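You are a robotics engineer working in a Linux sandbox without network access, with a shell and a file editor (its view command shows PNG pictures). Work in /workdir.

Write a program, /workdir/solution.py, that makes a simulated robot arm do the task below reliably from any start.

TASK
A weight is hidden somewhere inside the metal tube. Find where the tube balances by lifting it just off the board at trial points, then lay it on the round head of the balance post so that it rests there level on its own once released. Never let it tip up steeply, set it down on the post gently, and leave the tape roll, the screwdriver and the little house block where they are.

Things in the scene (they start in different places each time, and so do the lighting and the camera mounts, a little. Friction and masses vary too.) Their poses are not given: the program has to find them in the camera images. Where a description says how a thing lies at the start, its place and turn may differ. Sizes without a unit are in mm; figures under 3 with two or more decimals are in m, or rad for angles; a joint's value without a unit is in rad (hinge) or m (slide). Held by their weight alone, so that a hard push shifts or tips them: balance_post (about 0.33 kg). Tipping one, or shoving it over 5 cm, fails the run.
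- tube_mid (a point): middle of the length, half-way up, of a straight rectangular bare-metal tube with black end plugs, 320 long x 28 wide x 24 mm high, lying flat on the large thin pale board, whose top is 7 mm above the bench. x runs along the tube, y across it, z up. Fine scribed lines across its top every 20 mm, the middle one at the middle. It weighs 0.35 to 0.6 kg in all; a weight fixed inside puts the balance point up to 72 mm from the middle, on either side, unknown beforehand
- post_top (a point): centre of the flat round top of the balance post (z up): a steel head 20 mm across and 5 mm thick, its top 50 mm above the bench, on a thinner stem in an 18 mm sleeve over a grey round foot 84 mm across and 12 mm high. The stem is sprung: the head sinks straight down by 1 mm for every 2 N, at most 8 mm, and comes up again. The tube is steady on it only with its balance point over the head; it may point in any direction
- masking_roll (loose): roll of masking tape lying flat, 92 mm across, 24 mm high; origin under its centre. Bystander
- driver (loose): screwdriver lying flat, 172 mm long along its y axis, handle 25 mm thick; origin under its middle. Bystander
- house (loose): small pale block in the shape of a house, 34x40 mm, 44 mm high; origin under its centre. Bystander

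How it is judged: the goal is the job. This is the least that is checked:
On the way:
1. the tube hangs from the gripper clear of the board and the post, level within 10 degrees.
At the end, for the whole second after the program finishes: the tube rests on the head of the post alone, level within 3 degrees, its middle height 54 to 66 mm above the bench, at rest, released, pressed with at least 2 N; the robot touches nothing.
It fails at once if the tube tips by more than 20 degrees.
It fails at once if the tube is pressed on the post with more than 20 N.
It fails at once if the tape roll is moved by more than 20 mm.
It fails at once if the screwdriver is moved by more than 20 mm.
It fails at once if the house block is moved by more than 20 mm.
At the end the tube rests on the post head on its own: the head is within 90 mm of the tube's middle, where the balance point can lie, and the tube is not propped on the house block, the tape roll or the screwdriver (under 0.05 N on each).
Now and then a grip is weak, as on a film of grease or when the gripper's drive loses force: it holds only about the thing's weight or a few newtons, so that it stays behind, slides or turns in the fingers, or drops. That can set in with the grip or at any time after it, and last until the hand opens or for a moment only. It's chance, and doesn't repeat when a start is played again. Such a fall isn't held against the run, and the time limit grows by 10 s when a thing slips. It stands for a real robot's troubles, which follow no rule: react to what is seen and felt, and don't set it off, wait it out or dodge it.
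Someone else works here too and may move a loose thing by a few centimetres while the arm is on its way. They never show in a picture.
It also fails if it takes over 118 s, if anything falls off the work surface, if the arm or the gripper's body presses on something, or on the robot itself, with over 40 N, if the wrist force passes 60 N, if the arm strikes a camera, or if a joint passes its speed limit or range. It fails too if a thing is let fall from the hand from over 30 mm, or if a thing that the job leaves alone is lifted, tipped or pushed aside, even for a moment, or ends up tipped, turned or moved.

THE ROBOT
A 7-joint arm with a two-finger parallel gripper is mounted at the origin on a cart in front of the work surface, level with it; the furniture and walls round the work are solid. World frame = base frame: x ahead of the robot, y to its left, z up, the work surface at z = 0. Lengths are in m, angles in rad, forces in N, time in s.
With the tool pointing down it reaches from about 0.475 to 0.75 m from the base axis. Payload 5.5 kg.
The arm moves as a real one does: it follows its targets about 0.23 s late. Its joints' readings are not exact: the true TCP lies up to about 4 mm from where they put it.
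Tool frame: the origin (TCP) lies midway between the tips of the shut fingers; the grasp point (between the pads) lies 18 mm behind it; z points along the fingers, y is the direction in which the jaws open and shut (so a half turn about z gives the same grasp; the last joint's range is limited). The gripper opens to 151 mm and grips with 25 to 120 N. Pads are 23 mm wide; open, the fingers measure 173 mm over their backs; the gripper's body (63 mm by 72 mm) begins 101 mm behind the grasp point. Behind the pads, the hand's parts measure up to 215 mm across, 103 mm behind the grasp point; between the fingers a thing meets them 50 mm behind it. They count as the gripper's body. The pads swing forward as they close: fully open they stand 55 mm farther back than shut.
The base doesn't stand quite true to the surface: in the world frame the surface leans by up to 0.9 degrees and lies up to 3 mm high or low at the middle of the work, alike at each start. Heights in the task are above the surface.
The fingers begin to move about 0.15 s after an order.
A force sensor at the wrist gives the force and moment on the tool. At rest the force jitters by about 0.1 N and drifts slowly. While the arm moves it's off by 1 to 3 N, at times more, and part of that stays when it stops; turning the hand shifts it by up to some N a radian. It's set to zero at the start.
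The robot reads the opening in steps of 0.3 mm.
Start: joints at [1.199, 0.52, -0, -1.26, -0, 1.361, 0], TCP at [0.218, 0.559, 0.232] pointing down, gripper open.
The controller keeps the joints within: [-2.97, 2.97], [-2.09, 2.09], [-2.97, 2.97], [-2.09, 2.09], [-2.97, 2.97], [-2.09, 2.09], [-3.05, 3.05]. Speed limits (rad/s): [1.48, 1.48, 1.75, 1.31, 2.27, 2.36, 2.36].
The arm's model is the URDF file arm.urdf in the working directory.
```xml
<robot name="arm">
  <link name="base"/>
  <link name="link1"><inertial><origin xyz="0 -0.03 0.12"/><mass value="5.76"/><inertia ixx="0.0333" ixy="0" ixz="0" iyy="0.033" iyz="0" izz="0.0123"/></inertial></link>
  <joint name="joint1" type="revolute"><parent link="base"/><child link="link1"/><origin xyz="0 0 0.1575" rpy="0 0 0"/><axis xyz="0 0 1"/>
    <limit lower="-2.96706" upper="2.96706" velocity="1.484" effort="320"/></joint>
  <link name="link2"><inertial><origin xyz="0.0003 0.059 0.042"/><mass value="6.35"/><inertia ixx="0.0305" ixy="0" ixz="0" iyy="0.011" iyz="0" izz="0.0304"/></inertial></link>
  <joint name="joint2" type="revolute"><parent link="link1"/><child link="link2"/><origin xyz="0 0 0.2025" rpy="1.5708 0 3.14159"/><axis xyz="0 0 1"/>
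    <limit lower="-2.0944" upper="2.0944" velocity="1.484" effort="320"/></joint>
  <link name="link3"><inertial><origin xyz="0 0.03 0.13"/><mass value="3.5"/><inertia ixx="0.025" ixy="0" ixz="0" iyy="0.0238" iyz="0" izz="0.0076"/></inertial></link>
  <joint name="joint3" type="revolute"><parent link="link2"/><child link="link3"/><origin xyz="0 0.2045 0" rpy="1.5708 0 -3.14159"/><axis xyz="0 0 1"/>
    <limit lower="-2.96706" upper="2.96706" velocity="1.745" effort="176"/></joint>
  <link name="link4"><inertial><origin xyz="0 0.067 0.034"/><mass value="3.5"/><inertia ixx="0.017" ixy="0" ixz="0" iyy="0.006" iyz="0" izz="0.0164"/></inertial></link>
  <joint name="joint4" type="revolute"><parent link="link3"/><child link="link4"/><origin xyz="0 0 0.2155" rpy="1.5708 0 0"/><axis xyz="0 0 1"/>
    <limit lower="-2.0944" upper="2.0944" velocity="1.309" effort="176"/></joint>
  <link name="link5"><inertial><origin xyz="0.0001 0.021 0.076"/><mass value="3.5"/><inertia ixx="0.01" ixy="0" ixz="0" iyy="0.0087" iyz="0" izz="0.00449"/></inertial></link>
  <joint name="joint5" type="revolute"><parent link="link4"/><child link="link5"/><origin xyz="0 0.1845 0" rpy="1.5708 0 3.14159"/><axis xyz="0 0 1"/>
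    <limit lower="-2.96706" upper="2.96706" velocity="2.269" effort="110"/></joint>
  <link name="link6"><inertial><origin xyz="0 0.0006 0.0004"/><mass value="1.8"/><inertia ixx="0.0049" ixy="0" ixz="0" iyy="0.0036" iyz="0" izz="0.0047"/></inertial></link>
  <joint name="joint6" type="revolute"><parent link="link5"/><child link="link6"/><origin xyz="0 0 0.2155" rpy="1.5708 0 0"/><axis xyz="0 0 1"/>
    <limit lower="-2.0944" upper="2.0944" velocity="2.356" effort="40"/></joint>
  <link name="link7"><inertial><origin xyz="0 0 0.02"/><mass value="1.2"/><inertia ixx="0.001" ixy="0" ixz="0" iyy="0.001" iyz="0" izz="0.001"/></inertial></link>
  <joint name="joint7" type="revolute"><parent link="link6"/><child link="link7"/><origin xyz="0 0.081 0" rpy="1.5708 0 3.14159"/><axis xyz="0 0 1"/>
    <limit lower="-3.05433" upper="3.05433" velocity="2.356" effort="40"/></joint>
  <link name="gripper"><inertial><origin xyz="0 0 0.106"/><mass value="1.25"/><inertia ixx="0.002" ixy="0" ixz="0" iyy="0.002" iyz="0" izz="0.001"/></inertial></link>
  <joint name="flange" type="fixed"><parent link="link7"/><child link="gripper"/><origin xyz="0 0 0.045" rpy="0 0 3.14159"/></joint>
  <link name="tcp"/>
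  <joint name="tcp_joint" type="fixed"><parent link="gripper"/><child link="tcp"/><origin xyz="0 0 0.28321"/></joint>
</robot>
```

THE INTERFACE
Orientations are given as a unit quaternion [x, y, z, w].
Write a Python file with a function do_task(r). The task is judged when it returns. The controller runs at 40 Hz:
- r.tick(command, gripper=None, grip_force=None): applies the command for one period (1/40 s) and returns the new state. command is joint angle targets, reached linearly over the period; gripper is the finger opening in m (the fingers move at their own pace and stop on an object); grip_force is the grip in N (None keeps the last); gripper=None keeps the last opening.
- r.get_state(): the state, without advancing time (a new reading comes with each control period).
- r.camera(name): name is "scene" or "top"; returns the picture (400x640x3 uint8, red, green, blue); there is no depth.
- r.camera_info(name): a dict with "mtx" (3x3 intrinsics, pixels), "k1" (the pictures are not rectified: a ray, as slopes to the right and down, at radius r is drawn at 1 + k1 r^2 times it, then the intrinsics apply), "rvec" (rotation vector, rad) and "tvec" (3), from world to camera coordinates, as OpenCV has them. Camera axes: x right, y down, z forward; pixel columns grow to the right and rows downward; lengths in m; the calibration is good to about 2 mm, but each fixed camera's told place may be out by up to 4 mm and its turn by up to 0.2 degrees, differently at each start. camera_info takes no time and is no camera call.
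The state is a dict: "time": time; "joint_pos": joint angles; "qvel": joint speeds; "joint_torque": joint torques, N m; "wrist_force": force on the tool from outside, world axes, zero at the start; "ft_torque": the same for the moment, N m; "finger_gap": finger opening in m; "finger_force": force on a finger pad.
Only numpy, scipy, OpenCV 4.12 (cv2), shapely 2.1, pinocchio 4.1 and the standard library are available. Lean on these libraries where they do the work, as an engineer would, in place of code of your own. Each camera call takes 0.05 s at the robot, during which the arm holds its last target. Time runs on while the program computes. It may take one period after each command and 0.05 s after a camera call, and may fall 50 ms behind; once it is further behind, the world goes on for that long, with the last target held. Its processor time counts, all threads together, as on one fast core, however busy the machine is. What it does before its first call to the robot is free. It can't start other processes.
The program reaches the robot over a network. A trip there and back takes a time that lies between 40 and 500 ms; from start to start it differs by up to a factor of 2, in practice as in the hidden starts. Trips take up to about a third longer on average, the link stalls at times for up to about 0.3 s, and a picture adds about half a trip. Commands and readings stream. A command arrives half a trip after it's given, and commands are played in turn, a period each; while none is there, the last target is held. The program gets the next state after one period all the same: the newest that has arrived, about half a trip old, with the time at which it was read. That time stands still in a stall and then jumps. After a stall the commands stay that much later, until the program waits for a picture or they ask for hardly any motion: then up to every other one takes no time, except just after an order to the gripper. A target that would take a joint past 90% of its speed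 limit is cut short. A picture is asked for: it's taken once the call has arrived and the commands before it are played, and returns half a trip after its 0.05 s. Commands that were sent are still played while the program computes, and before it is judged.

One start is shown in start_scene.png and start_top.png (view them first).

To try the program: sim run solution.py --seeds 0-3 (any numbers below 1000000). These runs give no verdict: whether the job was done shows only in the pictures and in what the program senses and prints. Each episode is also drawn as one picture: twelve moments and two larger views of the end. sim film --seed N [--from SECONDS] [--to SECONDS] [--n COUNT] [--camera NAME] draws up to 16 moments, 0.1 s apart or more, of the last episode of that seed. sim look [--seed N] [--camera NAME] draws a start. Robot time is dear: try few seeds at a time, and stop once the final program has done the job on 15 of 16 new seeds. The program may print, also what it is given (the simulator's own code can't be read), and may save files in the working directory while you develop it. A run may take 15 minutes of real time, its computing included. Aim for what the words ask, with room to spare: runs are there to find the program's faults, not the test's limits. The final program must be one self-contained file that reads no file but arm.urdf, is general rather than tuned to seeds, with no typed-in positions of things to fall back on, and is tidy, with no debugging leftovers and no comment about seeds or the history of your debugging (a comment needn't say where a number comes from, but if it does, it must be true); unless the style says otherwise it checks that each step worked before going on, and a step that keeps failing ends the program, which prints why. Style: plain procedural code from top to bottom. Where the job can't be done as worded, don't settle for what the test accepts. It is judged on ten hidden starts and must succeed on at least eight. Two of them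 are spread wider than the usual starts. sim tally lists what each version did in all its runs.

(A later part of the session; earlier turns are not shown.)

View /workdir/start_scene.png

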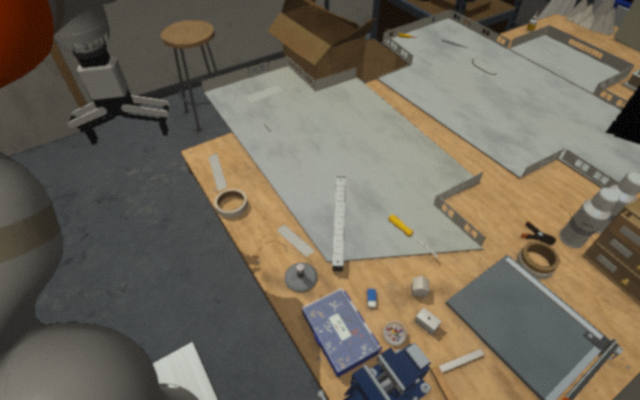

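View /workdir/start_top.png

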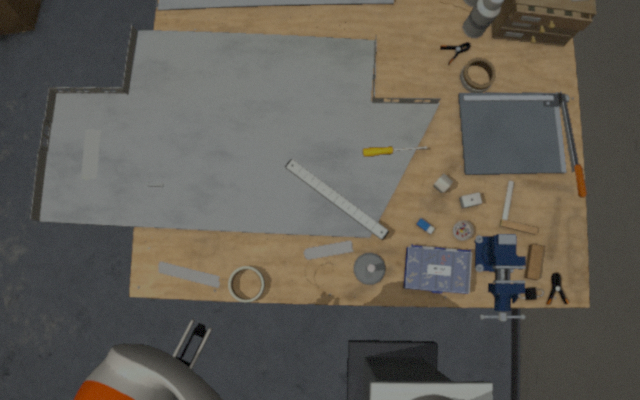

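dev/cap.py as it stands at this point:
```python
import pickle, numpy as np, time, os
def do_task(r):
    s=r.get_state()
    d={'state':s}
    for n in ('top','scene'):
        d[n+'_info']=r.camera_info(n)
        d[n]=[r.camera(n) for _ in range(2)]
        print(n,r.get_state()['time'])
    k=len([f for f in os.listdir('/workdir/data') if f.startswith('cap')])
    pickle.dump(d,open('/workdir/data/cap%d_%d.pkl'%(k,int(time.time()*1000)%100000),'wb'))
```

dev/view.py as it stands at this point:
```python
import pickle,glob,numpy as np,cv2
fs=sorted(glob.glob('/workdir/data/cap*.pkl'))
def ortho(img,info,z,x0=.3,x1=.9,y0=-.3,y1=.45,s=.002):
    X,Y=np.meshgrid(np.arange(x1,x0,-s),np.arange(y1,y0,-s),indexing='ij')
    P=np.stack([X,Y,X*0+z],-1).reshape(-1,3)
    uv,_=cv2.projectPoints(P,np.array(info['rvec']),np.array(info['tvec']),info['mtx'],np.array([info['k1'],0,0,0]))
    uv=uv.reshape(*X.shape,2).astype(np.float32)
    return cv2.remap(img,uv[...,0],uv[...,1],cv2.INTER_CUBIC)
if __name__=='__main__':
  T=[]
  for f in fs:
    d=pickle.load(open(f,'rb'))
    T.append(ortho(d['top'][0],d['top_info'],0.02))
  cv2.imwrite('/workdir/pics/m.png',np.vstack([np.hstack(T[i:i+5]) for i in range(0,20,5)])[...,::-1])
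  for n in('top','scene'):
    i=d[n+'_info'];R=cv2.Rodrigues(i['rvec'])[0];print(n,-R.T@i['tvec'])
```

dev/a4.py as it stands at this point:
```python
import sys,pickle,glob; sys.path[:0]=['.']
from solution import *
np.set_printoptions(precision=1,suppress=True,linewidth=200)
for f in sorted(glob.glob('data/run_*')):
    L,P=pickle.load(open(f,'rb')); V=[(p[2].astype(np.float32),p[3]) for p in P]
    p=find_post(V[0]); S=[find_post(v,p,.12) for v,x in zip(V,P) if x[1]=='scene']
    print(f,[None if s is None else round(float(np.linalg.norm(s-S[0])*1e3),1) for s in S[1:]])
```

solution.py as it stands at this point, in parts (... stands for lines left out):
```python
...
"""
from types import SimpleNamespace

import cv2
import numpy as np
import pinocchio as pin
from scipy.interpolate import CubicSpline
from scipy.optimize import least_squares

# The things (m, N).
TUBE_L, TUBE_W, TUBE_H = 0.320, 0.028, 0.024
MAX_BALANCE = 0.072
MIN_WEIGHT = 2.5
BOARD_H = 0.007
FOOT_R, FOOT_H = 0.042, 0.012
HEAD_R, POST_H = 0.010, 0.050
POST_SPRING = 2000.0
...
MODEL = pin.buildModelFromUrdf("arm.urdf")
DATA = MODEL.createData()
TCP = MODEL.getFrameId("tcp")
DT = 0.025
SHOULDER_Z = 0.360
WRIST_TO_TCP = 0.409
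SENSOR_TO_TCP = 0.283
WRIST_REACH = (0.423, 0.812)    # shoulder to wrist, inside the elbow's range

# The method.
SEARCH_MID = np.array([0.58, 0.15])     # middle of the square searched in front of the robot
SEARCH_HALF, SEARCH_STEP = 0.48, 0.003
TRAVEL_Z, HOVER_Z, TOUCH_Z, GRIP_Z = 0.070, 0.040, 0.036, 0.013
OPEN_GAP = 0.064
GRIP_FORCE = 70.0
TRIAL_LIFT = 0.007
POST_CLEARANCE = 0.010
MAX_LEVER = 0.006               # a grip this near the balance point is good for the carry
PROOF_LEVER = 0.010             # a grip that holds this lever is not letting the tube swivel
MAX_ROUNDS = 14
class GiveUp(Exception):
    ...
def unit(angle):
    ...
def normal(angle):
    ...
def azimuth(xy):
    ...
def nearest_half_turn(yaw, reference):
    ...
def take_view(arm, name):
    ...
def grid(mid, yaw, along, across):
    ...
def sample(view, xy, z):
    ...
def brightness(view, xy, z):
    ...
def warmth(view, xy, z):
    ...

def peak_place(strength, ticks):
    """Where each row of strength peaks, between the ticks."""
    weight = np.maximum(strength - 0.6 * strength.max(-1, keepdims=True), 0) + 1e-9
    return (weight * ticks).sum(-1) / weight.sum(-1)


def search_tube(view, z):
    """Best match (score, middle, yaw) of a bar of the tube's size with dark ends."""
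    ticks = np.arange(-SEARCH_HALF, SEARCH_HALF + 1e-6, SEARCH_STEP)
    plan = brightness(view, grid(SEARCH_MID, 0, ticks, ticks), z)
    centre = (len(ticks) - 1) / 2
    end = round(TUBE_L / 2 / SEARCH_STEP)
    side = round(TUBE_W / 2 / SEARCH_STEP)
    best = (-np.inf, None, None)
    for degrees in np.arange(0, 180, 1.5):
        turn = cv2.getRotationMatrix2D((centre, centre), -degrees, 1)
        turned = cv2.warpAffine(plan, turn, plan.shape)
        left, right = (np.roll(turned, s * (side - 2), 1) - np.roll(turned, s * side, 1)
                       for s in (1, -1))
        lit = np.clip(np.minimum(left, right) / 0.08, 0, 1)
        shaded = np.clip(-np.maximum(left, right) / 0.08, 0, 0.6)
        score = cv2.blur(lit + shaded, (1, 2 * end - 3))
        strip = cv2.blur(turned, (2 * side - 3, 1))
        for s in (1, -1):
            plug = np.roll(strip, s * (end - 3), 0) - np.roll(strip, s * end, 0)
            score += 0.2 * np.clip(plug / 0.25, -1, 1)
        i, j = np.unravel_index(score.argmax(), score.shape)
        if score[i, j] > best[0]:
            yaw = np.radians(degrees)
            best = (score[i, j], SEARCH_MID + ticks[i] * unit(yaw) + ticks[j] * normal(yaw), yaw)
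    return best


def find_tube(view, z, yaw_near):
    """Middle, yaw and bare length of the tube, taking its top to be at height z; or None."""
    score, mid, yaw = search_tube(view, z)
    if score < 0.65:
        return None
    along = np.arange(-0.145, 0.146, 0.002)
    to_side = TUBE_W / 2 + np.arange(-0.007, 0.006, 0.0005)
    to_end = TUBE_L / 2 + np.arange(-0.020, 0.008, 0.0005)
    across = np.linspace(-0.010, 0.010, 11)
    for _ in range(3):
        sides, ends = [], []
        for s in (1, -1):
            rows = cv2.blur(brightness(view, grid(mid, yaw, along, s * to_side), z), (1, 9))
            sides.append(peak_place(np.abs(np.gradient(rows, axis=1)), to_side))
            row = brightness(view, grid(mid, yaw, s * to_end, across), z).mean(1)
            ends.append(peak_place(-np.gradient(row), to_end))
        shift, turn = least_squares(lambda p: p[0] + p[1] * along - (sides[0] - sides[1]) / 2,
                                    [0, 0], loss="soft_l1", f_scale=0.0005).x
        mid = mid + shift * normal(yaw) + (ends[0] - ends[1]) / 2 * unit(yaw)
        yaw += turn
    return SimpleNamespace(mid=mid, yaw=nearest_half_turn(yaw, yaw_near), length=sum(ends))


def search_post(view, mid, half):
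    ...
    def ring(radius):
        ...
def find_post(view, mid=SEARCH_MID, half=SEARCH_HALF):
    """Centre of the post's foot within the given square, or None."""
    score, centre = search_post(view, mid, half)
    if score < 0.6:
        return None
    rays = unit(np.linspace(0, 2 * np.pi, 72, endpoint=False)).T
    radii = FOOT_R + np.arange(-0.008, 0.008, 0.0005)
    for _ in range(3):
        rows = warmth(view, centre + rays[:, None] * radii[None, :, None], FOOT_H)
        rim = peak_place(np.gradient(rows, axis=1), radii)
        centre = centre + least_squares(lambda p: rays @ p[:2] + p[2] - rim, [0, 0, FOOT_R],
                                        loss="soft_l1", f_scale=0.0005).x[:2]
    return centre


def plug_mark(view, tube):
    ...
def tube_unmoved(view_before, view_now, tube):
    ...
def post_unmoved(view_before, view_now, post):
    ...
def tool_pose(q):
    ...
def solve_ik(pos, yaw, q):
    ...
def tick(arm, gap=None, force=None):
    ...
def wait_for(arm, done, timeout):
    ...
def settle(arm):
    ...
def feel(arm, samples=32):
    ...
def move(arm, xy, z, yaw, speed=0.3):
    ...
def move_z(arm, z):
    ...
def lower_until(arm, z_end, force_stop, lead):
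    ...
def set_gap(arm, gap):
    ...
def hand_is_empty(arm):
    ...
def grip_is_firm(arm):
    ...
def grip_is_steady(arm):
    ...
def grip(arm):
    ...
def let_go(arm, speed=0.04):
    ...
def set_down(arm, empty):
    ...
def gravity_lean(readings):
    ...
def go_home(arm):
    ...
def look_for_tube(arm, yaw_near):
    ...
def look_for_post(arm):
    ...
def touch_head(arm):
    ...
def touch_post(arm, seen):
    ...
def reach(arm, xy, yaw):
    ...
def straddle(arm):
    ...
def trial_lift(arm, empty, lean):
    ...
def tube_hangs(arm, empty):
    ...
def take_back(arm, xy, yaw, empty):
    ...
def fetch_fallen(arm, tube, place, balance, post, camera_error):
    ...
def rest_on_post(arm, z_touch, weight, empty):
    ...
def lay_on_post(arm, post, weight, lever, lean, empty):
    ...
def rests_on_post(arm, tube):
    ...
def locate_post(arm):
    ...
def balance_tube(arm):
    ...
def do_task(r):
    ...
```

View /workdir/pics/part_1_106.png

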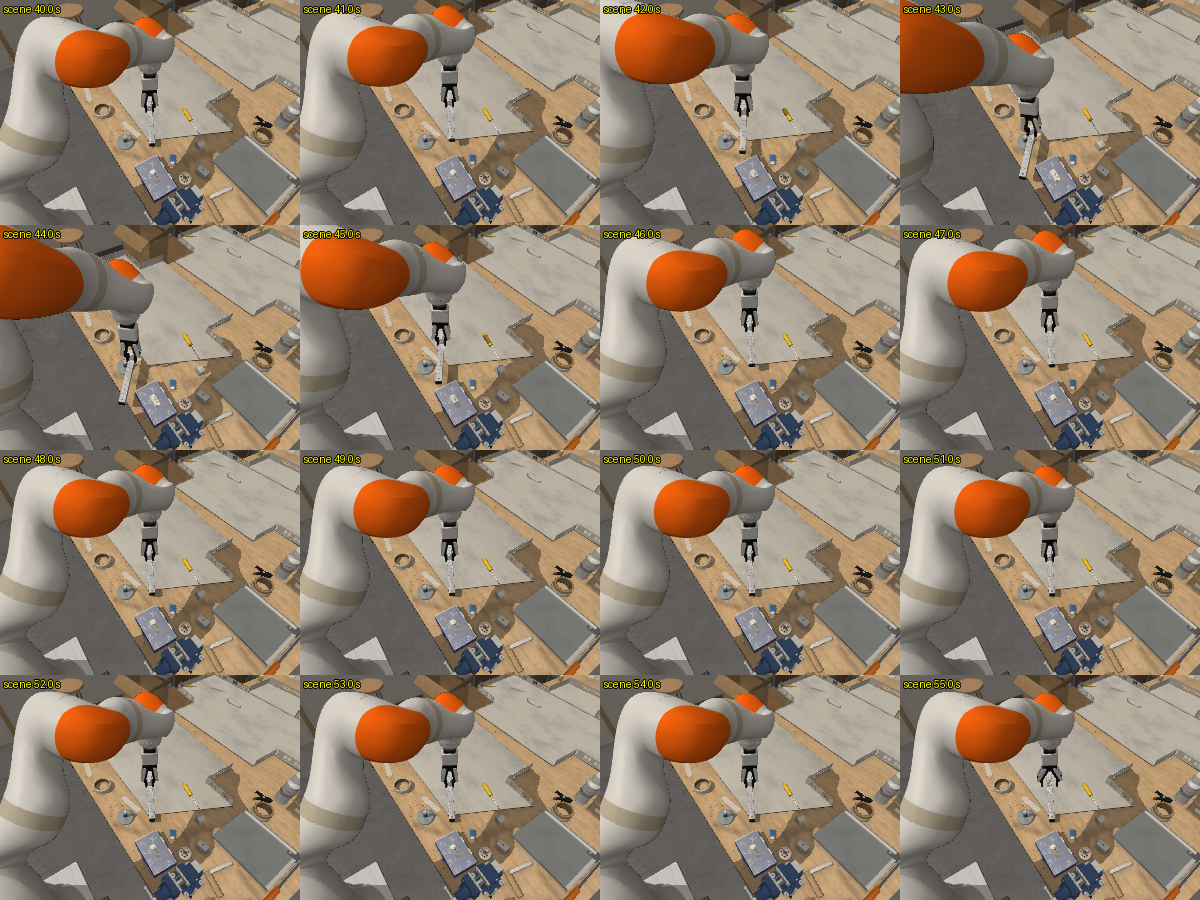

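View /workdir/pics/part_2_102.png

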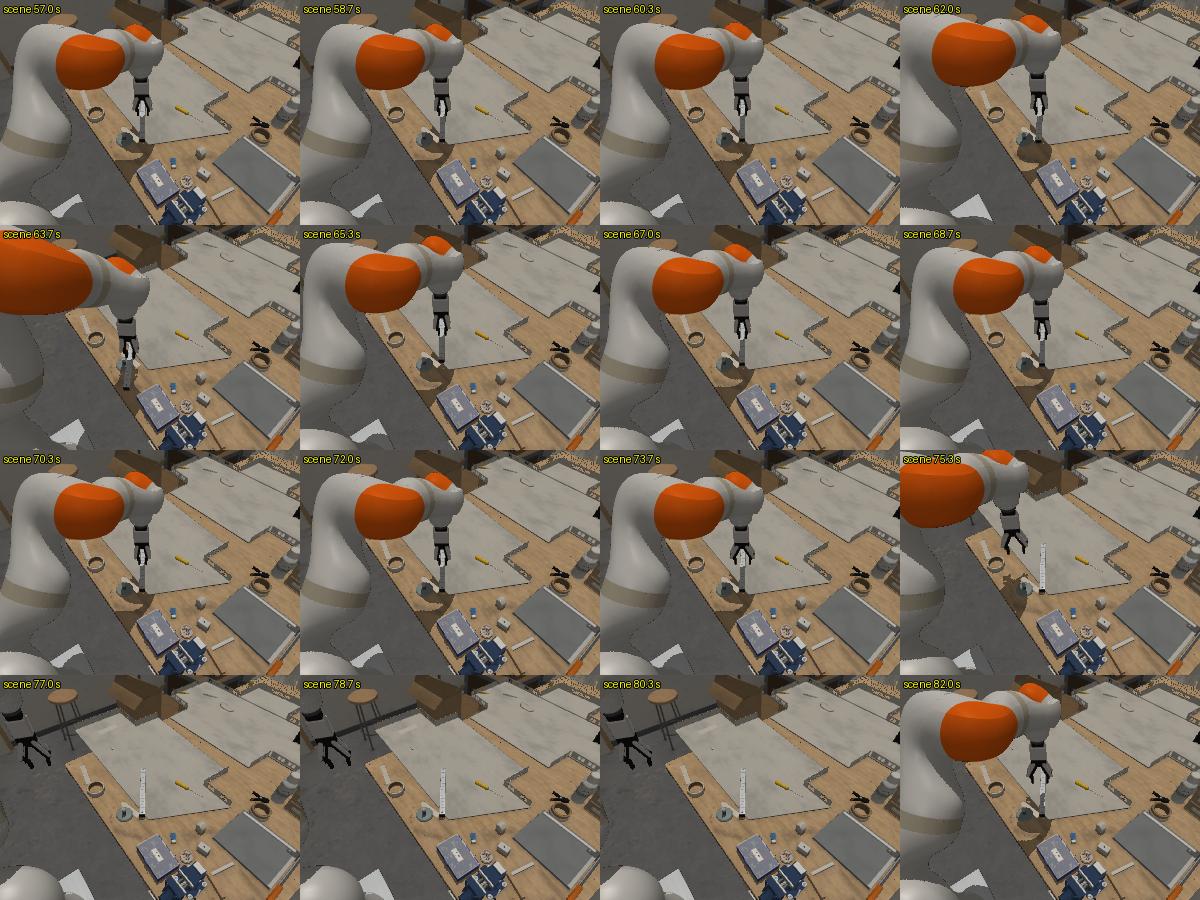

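```bash
cd /workdir; sim run dev/cap.py --seeds 106 | head -1; f=$(ls -t data/cap* | head -1); cat > dev/t4.py <<'E'
import sys,pickle; sys.path[:0]=['.','dev']
from solution import *
from view import ortho
d=pickle.load(open(sys.argv[1],'rb'))
for i in d['top']:
    v=(i.astype(np.float32),d['top_info']); print(search_tube(v,.031),find_tube(v,.031,0))
cv2.imwrite('pics/m.png',np.hstack([ortho(d[n][0],d[n+'_info'],.031,.34,.8,.08,.5,.0006) for n in ('top','scene')])[...,::-1])
E
echo $f; python3 dev/t4.py $f
```

View /workdir/pics/m.png

```text
seed 106: ran (3.18 s)
data/cap20_19015.pkl
(np.float32(1.1983125), array([0.59202886, 0.26083459]), np.float64(1.0471975511965976)) namespace(mid=array([0.59281964, 0.26218513]), yaw=np.float64(1.0478626702456955), length=np.float64(0.3095158473034745))
(np.float32(1.2060753), array([0.59202886, 0.26083459]), np.float64(1.0471975511965976)) namespace(mid=array([0.59273356, 0.26211615]), yaw=np.float64(1.0487281953995147), length=np.float64(0.3093844767276387))
```

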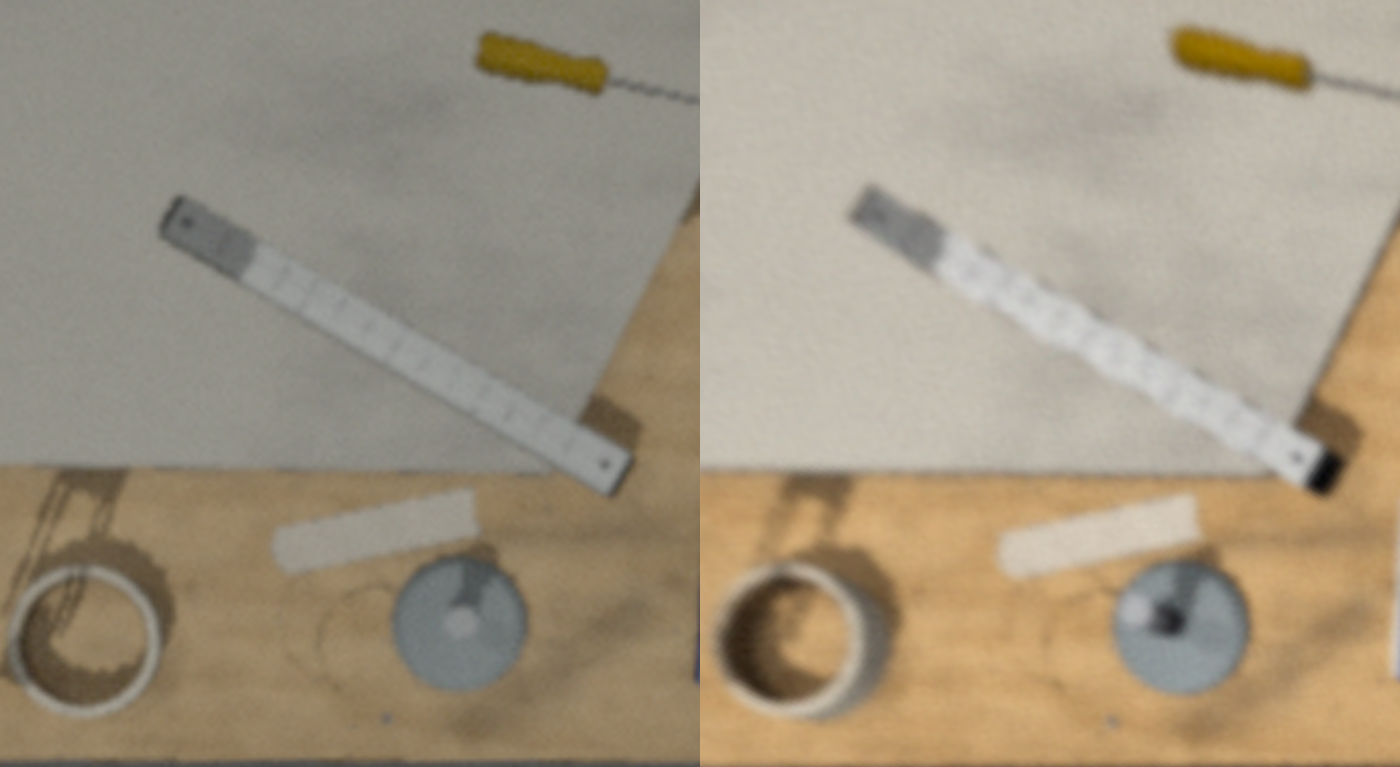

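```bash
cd /workdir; sed 's/    d={/    [r.tick(s["joint_pos"],gripper=.064) for _ in range(50)]\n    d={/' dev/cap.py > dev/cap2.py; sim run dev/cap2.py --seeds 106 | head -1; f=$(ls -t data/cap* | head -1); python3 dev/t4.py $f
cat > dev/t5.py <<'E'
import sys,pickle,glob; sys.path[:0]=['.','dev']
from solution import *
cv2.setNumThreads(1)
from multiprocessing import Pool
def one(a):
    k,f=a; rng=np.random.default_rng(k)
    d=pickle.load(open(f,'rb')); info=d['top_info']; im=d['top'][0].astype(np.float32); t=find_tube((im,info),.031,0); out=[]
    for j in range(8):
        a,b=[(-.2,.2),(rng.uniform(.08,.15),.2),(-.2,-rng.uniform(.08,.15)),(rng.uniform(-.1,.1),.2),sorted(rng.uniform(-.18,.18,2)),(rng.uniform(.12,.15),.2),(-.2,rng.uniform(-.1,.1)),(.14,.2)][j]
        a,b=max(a,-.16),min(b,.16)
        P=np.array([[*(t.mid+x*unit(t.yaw)+y*normal(t.yaw)),.031] for x,y in((a,-.014),(b,-.014),(b,.014),(a,.014))])
        uv=cv2.projectPoints(P,info['rvec'],info['tvec'],info['mtx'],np.array([info['k1'],0,0,0]))[0][:,0]
        m=np.zeros((1600,2560),np.uint8); cv2.fillConvexPoly(m,np.round((uv+.5)*4-.5).astype(np.int32),255)
        m=cv2.GaussianBlur(cv2.resize(m,(640,400),interpolation=cv2.INTER_AREA).astype(np.float32)/255,(0,0),.7)
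        top=np.median(im[m>.95],axis=0) if (m>.95).any() else np.full(3,150.)
        v=((im-m[...,None]*top*rng.uniform(.2,.45)).astype(np.float32),info)
        n=find_tube(v,.031,t.yaw); s=search_tube(v,.031)[0]
        out.append((k,j,s,*( (99,99,99) if n is None else (np.linalg.norm(n.mid-t.mid)*1e3,np.degrees(n.yaw-t.yaw),(n.length-t.length)*1e3))))
    return out
R=np.array(sum(Pool(4).map(one,list(enumerate(sorted(glob.glob('data/cap*'),key=lambda f:int(f[8:].split('_')[0]))[:20]))),[]))
np.set_printoptions(precision=2,suppress=True)
print('min score',R[:,2].min(),'bad',R[(R[:,3]>3)|(abs(R[:,4])>1.2)|(abs(R[:,5])>4)],sep='\n')
E
python3 dev/t5.py
```

View /workdir/pics/m.png

```text
seed 106: ran (4.33 s)
(np.float32(1.1996317), array([0.59202886, 0.26083459]), np.float64(1.0471975511965976)) namespace(mid=array([0.59275309, 0.26217278]), yaw=np.float64(1.0487928051431001), length=np.float64(0.3092976939265431))
(np.float32(1.2030553), array([0.59202886, 0.26083459]), np.float64(1.0471975511965976)) namespace(mid=array([0.59272672, 0.26211293]), yaw=np.float64(1.0486790615059935), length=np.float64(0.30949150747759646))
min score
0.8403310775756836
bad
[[  0.     0.     0.99 648.4   42.94  -2.77]
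 [  0.     4.     0.99 648.4   42.94  -2.77]
 [  0.     6.     0.99 648.4   42.94  -2.77]
 [  1.     0.     0.92 607.77 -56.04  -8.38]
 [  1.     4.     0.92 607.77 -56.04  -8.38]
 [  2.     0.     0.96 682.08  36.83 -12.86]
 [  3.     0.     0.92 688.22  47.86   4.02]
 [  3.     6.     0.92 688.22  47.86   4.02]
 [  4.     0.     0.93 675.33  45.85   4.59]
 [  4.     4.     0.93 675.33  45.85   4.59]
 [  4.     6.     0.93 675.33  45.85   4.59]
 [  5.     0.     0.99 700.83  34.06  -2.53]
 [  5.     3.     0.99 700.83  34.06  -2.53]
 [  6.     0.     0.84 712.2  -60.05   0.43]
 [  6.     3.     0.84 712.2  -60.05   0.43]
 [  7.     0.     1.07 655.04  32.48 -19.5 ]
 [  7.     3.     1.07 655.04  32.48 -19.5 ]
 [  7.     6.     1.07 655.04  32.48 -19.5 ]
 [  8.     0.     0.89 695.73  43.96  -2.41]
 [  8.     3.     0.89 695.73  43.96  -2.41]
 [  9.     0.     0.96 674.06  35.38   5.59]
 [  9.     6.     0.96 674.06  35.38   5.59]
 [ 10.     0.     0.96 673.76  46.84  -2.76]
 [ 10.     3.     0.96 673.76  46.84  -2.76]
 [ 11.     0.     0.92 715.53  40.48   8.75]
 [ 11.     3.     0.92 715.53  40.48   8.75]
 [ 11.     4.     0.92 715.53  40.48   8.75]
 [ 11.     6.     0.92 715.53  40.48   8.75]
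 [ 12.     0.     0.95 653.24  42.82   6.37]
 [ 12.     4.     0.95 653.24  42.82   6.37]
 [ 12.     6.     0.95 653.24  42.82   6.37]
 [ 13.     3.     0.87 621.45  50.99   3.99]
 [ 14.     0.     0.92 671.32  36.23 -19.94]
 [ 15.     0.     0.94 655.94  38.33 -11.12]
 [ 15.     6.     0.94 655.94  38.33 -11.12]
 [ 16.     0.     0.94 637.62  37.61  -0.2 ]
 [ 16.     6.     0.94 637.62  37.61  -0.2 ]
 [ 17.     0.     0.97 664.43  45.92  -0.84]
 [ 17.     6.     0.97 664.43  45.92  -0.84]
 [ 18.     0.     0.88 647.51  25.61 -12.06]
 [ 19.     0.     0.92 646.16  35.96 -18.99]]
```

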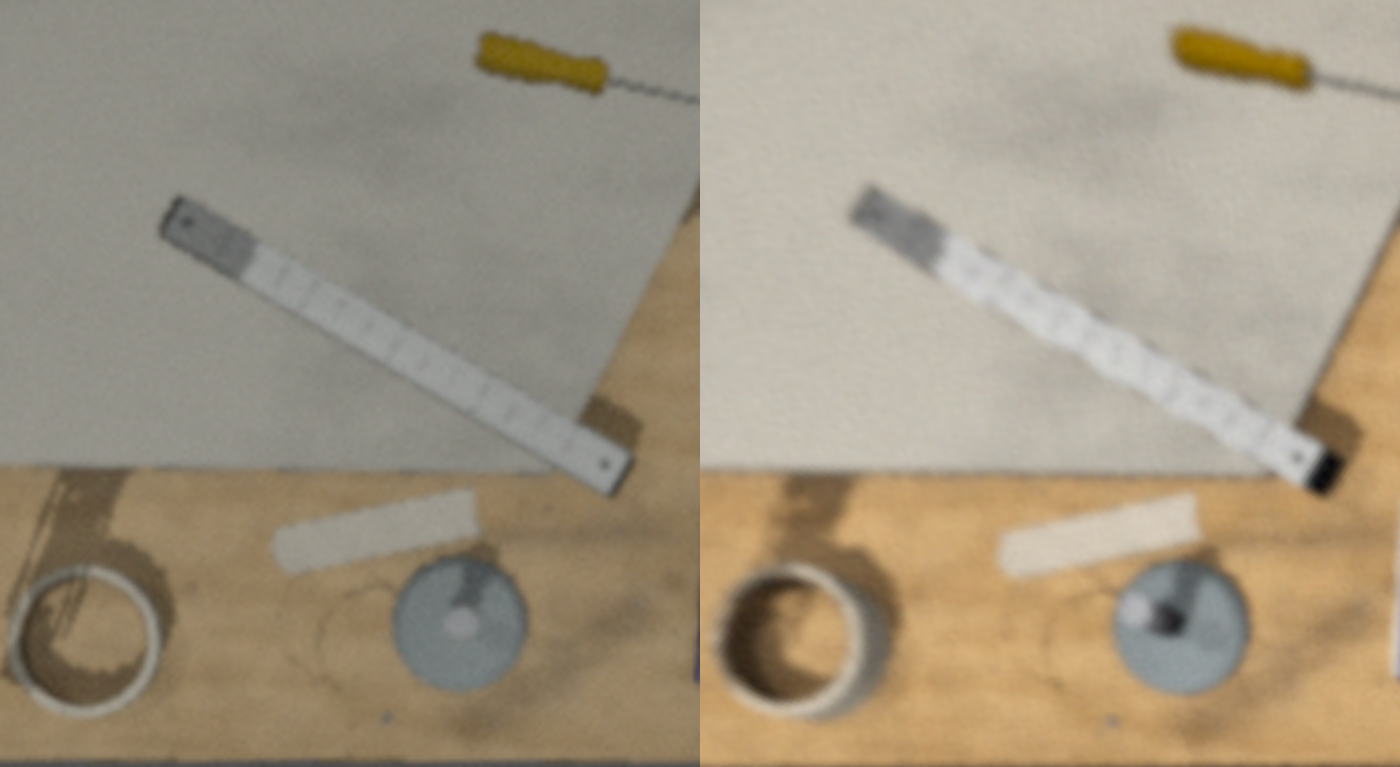

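```bash
cd /workdir; cat > dev/mk.py <<'E'
import sys,pickle,glob; sys.path[:0]=['.','dev']
from solution import *
T=[]
for k,f in enumerate(sorted(glob.glob('data/cap*'))):
    rng=np.random.default_rng(k)
    d=pickle.load(open(f,'rb')); info=d['top_info']; im=d['top'][0].astype(np.float32); t=find_tube((im,info),.031,0)
    T.append(('real',im.astype(np.uint8),info,.031,t))
    if t.length<.3096 and abs(t.mid[0]-.5927)<.001: continue
    for j in range(6):
        a,b=[(-.2,.2),(rng.uniform(.08,.15),.2),(-.2,-rng.uniform(.08,.15)),(rng.uniform(-.1,.1),.2),sorted(rng.uniform(-.18,.18,2)),(rng.uniform(.12,.15),.2)][j]
        a,b=max(a,-.156),min(b,.156)
        P=np.array([[*(t.mid+x*unit(t.yaw)+y*normal(t.yaw)),.031] for x,y in((a,-.0135),(b,-.0135),(b,.0135),(a,.0135))])
        uv=cv2.projectPoints(P,info['rvec'],info['tvec'],info['mtx'],np.array([info['k1'],0,0,0]))[0][:,0]
        m=np.zeros((3200,5120),np.uint8); cv2.fillConvexPoly(m,np.round((uv+.5)*8-.5).astype(np.int32),255)
        m=cv2.GaussianBlur(cv2.resize(m,(640,400),interpolation=cv2.INTER_AREA).astype(np.float32)/255,(0,0),.7)
        top=np.median(im[m>.95],axis=0) if (m>.95).any() else np.full(3,150.)
        T.append(('sh%d'%j,np.clip(im-m[...,None]*top*rng.uniform(.15,.45),0,255).astype(np.uint8),info,.031,t))
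for f in sorted(glob.glob('data/run_*')):
    P=[p for p in pickle.load(open(f,'rb'))[1] if p[1]=='top']
    for i,p in enumerate(P[2:]):
        last=i==len(P)-3
        v=(p[2].astype(np.float32),p[3]); z=.072 if last else .031; t=find_tube(v,z,0)
        if last or t.mid[0]<.56 and i%3==1: T.append(('post' if last else 'fallen',p[2],p[3],z,t))
pickle.dump(T,open('data/set.pkl','wb')); print(len(T))
E
python3 dev/mk.py
python3 - <<'E'
s=open('/workdir/solution.py').read()
a=s.index('def search_tube');b=s.index('def find_tube')
s=s[:a]+'''def tube_score(plan):
    """How well each place of a plan view fits a tube whose length runs down the rows.

    In shadow the tube is darker than the board, so its sides count whichever way they step.
    """
    end = round(TUBE_L / 2 / SEARCH_STEP)
    side = round(TUBE_W / 2 / SEARCH_STEP)
    plan = cv2.blur(plan, (1, 2))
    inner, rim, outer = ([np.roll(plan, s * k, 1) for s in (1, -1)]
                         for k in (side - 2, side, side + 2))
    steps = [np.maximum(np.abs(i - r), np.abs(o - r)) for i, r, o in zip(inner, rim, outer)]
    uneven = np.abs(inner[0] - plan) + np.abs(inner[1] - plan)
    bar = np.clip((np.minimum(*steps) - 0.7 * uneven) / 0.08, 0, 1)
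    score = cv2.blur(bar, (1, 2 * end - 3))
    runs_on = cv2.blur(bar, (1, 7))
    strip = cv2.blur(plan, (2 * side - 3, 1))
    for s in (1, -1):
        inside, plug, beyond = (np.roll(strip, s * k, 0) for k in (end - 3, end, end + 3))
        score += 0.15 * np.clip((inside - plug) / 0.2, -1, 1)
        score += 0.10 * np.clip(np.minimum(inside - plug, beyond - plug) / 0.15, 0, 1)
        score -= 0.15 * np.roll(runs_on, s * (end + 6), 0)
    return score


def search_tube(view, z):
    """Best match (score, middle, yaw) of the tube within the arm's reach."""
    ticks = np.arange(-SEARCH_HALF, SEARCH_HALF + 1e-6, SEARCH_STEP)
    places = grid(SEARCH_MID, 0, ticks, ticks)
    plan = brightness(view, places, z)
    near = (np.linalg.norm(places, axis=-1) < WRIST_REACH[1]).astype(np.float32)
    centre = (len(ticks) - 1) / 2
    best = (-np.inf, None, None)
    for degrees in np.arange(0, 180, 1.5):
        turn = cv2.getRotationMatrix2D((centre, centre), -degrees, 1)
        score = tube_score(cv2.warpAffine(plan, turn, plan.shape))
        score *= cv2.warpAffine(near, turn, plan.shape, flags=cv2.INTER_NEAREST)
        i, j = np.unravel_index(score.argmax(), score.shape)
        if score[i, j] > best[0]:
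            yaw = np.radians(degrees)
            best = (score[i, j], SEARCH_MID + ticks[i] * unit(yaw) + ticks[j] * normal(yaw), yaw)
    return best


'''+s[b:]
open('/workdir/solution.py','w').write(s)
E
cat > dev/t6.py <<'E'
import sys,pickle,time; sys.path[:0]=['.','dev']
from solution import *
cv2.setNumThreads(1)
from multiprocessing import Pool
ticks = np.arange(-SEARCH_HALF, SEARCH_HALF + 1e-6, SEARCH_STEP); places=grid(SEARCH_MID,0,ticks,ticks); c=(len(ticks)-1)/2
def one(x):
    tag,im,info,z,t=x; v=(im.astype(np.float32),info); plan=brightness(v,places,z); true=slid=far=-9
    for deg in np.arange(0,180,1.5):
        sc=tube_score(cv2.warpAffine(plan,cv2.getRotationMatrix2D((c,c),-deg,1),plan.shape)); pl=grid(SEARCH_MID,np.radians(deg),ticks,ticks)
        sc[(np.linalg.norm(pl,axis=-1)>.812)|(np.abs(pl-SEARCH_MID).max(-1)>SEARCH_HALF)]=0; d=np.linalg.norm(pl-t.mid,axis=-1)
        true=max(true,sc[d<.008].max()); slid=max(slid,sc[(d>.012)&(d<.2)].max()); far=max(far,sc[d>.2].max())
    t0=time.process_time(); n=find_tube(v,z,t.yaw); t0=time.process_time()-t0
    return tag,true,true-slid,true-far,far,*((99,99,99) if n is None else (np.linalg.norm(n.mid-t.mid)*1e3,abs(np.degrees(n.yaw-t.yaw)),(n.length-t.length)*1e3)),t0
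R=Pool(4).map(one,pickle.load(open('data/set.pkl','rb')))
np.set_printoptions(precision=2,suppress=True,linewidth=200)
print('true, slid margin, far margin, far, dpos, dyaw, dL, t')
for tag in sorted({r[0] for r in R}):
    A=np.array([r[1:] for r in R if r[0]==tag]); print(tag,len(A),'min',A.min(0),'max',A.max(0))
E
python3 dev/t6.py
```

```text
163
true, slid margin, far margin, far, dpos, dyaw, dL, t
fallen 5 min [ 1.31  0.31  0.31  0.92  0.    0.   -0.01  0.57] max [1.44 0.52 0.52 1.08 0.01 0.   0.   0.75]
post 16 min [ 1.29  0.29  0.16  0.82  0.    0.   -0.02  0.54] max [1.48 0.53 0.57 1.12 0.02 0.01 0.02 0.72]
real 22 min [ 0.98  0.22  0.04  0.78  0.    0.   -0.03  0.51] max [1.46 0.52 0.55 1.22 0.02 0.   0.03 0.72]
sh0 20 min [ 0.69  0.01 -0.26  0.91  0.57  0.01 -8.8   0.45] max [  1.21   0.35   0.25   1.22 533.41  60.08   2.83   0.73]
sh1 20 min [  0.78   0.05  -0.16   0.91   0.14   0.   -15.86   0.53] max [  1.4    0.46   0.47   1.22 533.41  60.08   0.1    0.73]
sh2 20 min [ 0.9   0.09 -0.06  0.91  0.12  0.   -7.22  0.51] max [  1.45   0.48   0.54   1.22 395.62  40.34  -0.29   0.74]
sh3 20 min [  0.98   0.07   0.05   0.91   0.29   0.04 -12.57   0.46] max [ 1.3   0.42  0.39  1.22  6.3   0.52 -0.42  0.73]
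sh4 20 min [  0.88   0.17  -0.03   0.91   0.04   0.02 -12.6    0.43] max [  1.4    0.52   0.46   1.22 400.61  39.34   0.29   0.71]
sh5 20 min [  0.68  -0.02  -0.27   0.91   0.12   0.   -15.55   0.51] max [  1.46   0.5    0.5    1.22 424.94  33.89  -0.19   0.78]
```

```bash
cd /workdir; cat > dev/t7.py <<'E'
import sys,pickle; sys.path[:0]=['.','dev']
from solution import *
ticks = np.arange(-SEARCH_HALF, SEARCH_HALF + 1e-6, SEARCH_STEP); places=grid(SEARCH_MID,0,ticks,ticks); c=(len(ticks)-1)/2
O=[]
for tag,im,info,z,t in [x for x in pickle.load(open('data/set.pkl','rb')) if x[0]=='real'][::3][:8]:
    v=(im.astype(np.float32),info); plan=brightness(v,places,z); C=[]
    for deg in np.arange(0,180,1.5):
        sc=tube_score(cv2.warpAffine(plan,cv2.getRotationMatrix2D((c,c),-deg,1),plan.shape)); pl=grid(SEARCH_MID,np.radians(deg),ticks,ticks)
        sc[(np.linalg.norm(pl,axis=-1)>.812)|(np.abs(pl-SEARCH_MID).max(-1)>SEARCH_HALF)|(np.linalg.norm(pl-t.mid,axis=-1)<.2)]=0
        b=np.unravel_index(sc.argmax(),sc.shape); C.append((sc[b],deg,pl[b]))
    o=np.clip(sample(v,places,z),0,255).astype(np.uint8)
    for s,deg,p in sorted(C,key=lambda x:-x[0])[:5]:
        e=[tuple((((p+k*.16*unit(np.radians(deg)))-SEARCH_MID)/SEARCH_STEP+c)[::-1].astype(int).tolist()) for k in(1,-1)]
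        cv2.line(o,*e,(255,0,0)); cv2.putText(o,'%.2f'%s,e[0],0,.4,(255,255,0))
    O.append(cv2.resize(o,None,fx=1.4,fy=1.4))
cv2.imwrite('pics/m.png',np.vstack([np.hstack(O[:4]),np.hstack(O[4:])])[...,::-1])
E
python3 dev/t7.py
```

View /workdir/pics/m.png

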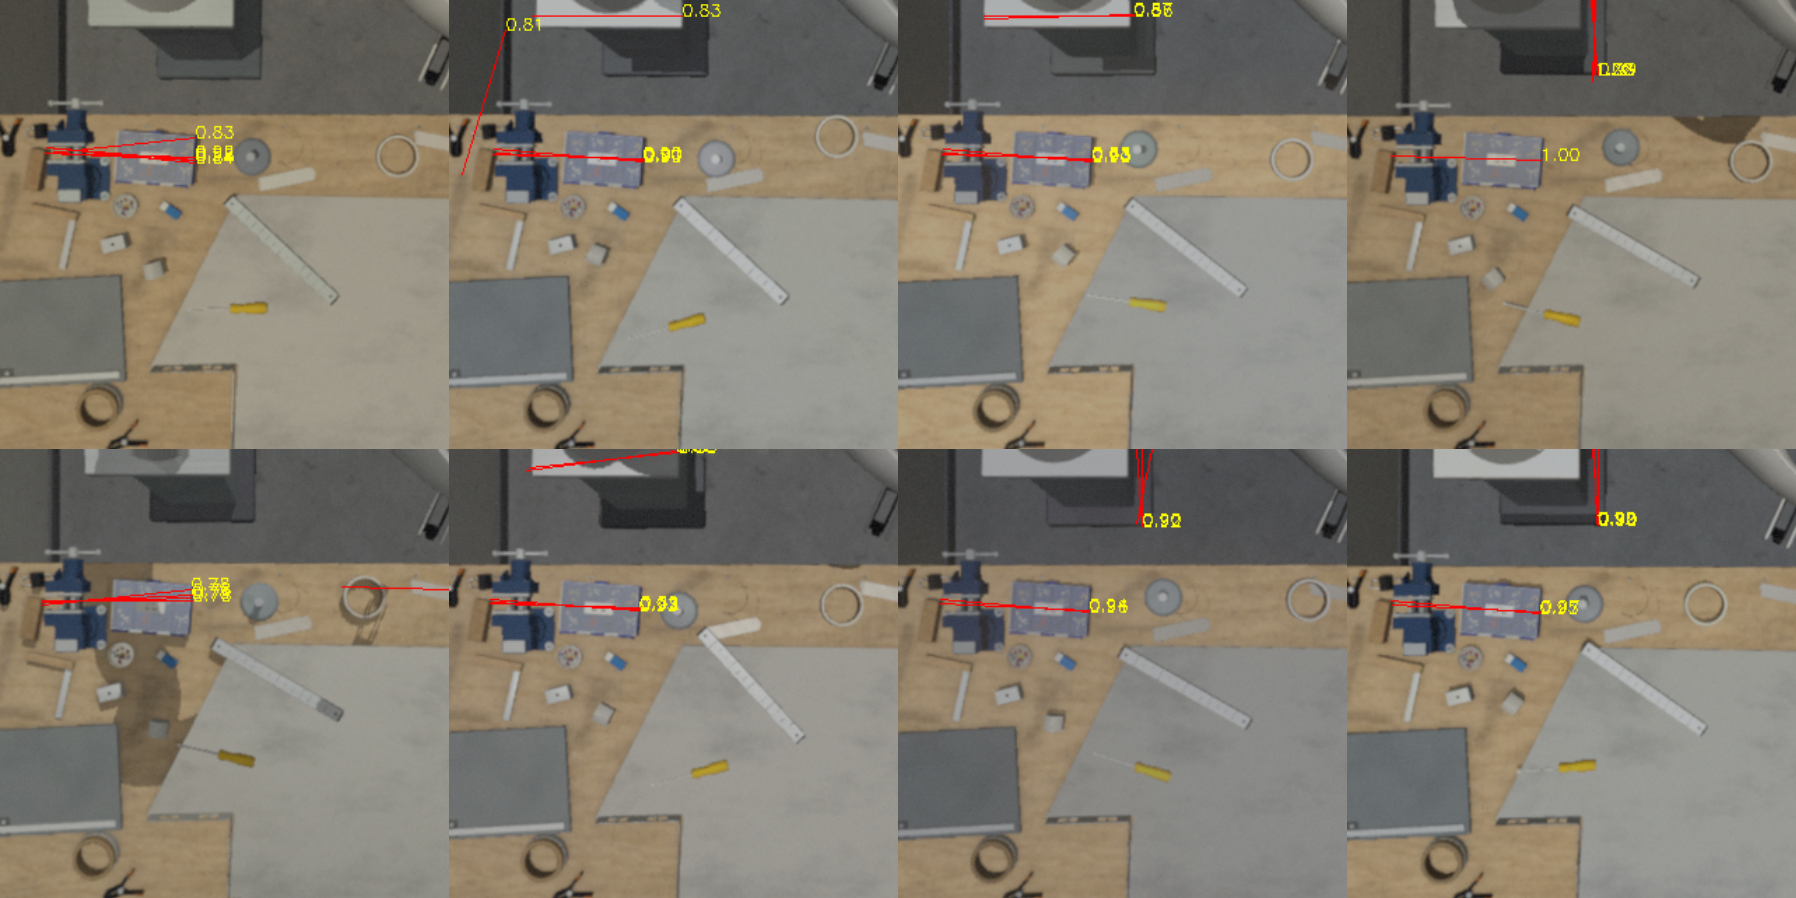

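```bash
cd /workdir; python3 - <<'E'
s=open('solution.py').read()
def rep(a,b):
    global s
    assert s.count(a)==1,(a,s.count(a)); s=s.replace(a,b)
rep("def tube_score(plan):","def tube_score(plan, warm):")
rep('''    In shadow the tube is darker than the board, so its sides count whichever way they step.
''','''    The tube is an even bar of one hue that stops at two dark plugs. In shadow it is darker
    than the board, so its sides count whichever way the brightness steps.
''')
rep('''    score = cv2.blur(bar, (1, 2 * end - 3))
''','''    warm = cv2.blur(warm, (5, 5))
    score, hue, hue_squared = (cv2.blur(x, (1, 2 * end - 7)) for x in (bar, warm, warm ** 2))
    score -= 2.5 * np.sqrt(np.abs(hue_squared - hue ** 2))
''')
rep('''    plan = brightness(view, places, z)
    near = (np.linalg.norm(places, axis=-1) < WRIST_REACH[1]).astype(np.float32)
''','''    radius = np.linalg.norm(places, axis=-1)
    within = (radius > SEARCH_REACH[0]) & (radius < SEARCH_REACH[1])
    layers = (brightness(view, places, z), warmth(view, places, z), within.astype(np.float32))
''')
rep('''        score = tube_score(cv2.warpAffine(plan, turn, plan.shape))
        score *= cv2.warpAffine(near, turn, plan.shape, flags=cv2.INTER_NEAREST)
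''','''        plan, warm, allowed = (cv2.warpAffine(x, turn, x.shape) for x in layers)
        score = tube_score(plan, warm) * allowed
''')
rep('''SEARCH_HALF, SEARCH_STEP = 0.48, 0.003
''','''SEARCH_HALF, SEARCH_STEP = 0.48, 0.003
SEARCH_REACH = (0.32, 0.84)             # the tube's middle is sought this far from the base axis
''')
rep('''            ends.append(peak_place(-np.gradient(row), to_end))''','''            darkness = np.exp(-4 * (minimum_filter1d(row, 25) - row.min()))
            ends.append(peak_place(-np.gradient(row) * darkness, to_end))''')
rep("from scipy.optimize","from scipy.ndimage import minimum_filter1d\nfrom scipy.optimize")
rep("score < 0.65","score < 0.6")
open('solution.py','w').write(s)
t=open('dev/t6.py').read()
t=t.replace("tube_score(cv2.warpAffine(plan,cv2.getRotationMatrix2D((c,c),-deg,1),plan.shape))","tube_score(*[cv2.warpAffine(p,cv2.getRotationMatrix2D((c,c),-deg,1),plan.shape) for p in (plan,warm)])").replace("true=slid","warm=warmth(v,places,z); true=slid").replace("(np.linalg.norm(pl,axis=-1)>.812)","(np.linalg.norm(pl,axis=-1)>.84)|(np.linalg.norm(pl,axis=-1)<.32)")
open('dev/t6.py','w').write(t)
E
python3 dev/t6.py
```

```text
true, slid margin, far margin, far, dpos, dyaw, dL, t
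fallen 5 min [ 1.34  0.45  0.55  0.53  0.    0.   -0.01  0.54] max [1.45 0.55 0.81 0.89 0.01 0.   0.   0.98]
post 16 min [ 1.29  0.33  0.52  0.57  0.    0.   -0.02  0.55] max [1.48 0.54 0.84 0.81 0.41 0.01 0.77 1.03]
real 22 min [ 0.99  0.32  0.23  0.58  0.    0.   -0.03  0.59] max [1.47 0.56 0.87 0.88 0.02 0.   0.03 1.23]
sh0 20 min [  0.69   0.05  -0.03   0.58   0.12   0.01 -10.16   0.53] max [  1.2    0.43   0.54   0.88 413.18  41.58   4.85   1.07]
sh1 20 min [  0.78   0.1    0.06   0.58   0.14   0.   -15.11   0.58] max [ 1.42  0.54  0.75  0.88  7.56  0.29 -0.27  1.15]
sh2 20 min [ 0.91  0.32  0.08  0.58  0.12  0.   -2.41  0.66] max [ 1.46  0.51  0.86  0.88  1.18  0.17 -0.29  1.15]
sh3 20 min [  0.97   0.12   0.22   0.58   0.28   0.04 -13.16   0.67] max [ 1.3   0.52  0.71  0.88  6.56  0.52 -0.42  1.07]
sh4 20 min [  0.86   0.27   0.24   0.58   0.04   0.02 -12.6    0.55] max [1.41 0.55 0.82 0.88 6.3  0.38 0.29 1.11]
sh5 20 min [  0.67   0.12  -0.04   0.58   0.12   0.   -15.5    0.62] max [  1.45   0.53   0.83   0.88 573.28  35.96   7.96   1.07]
```

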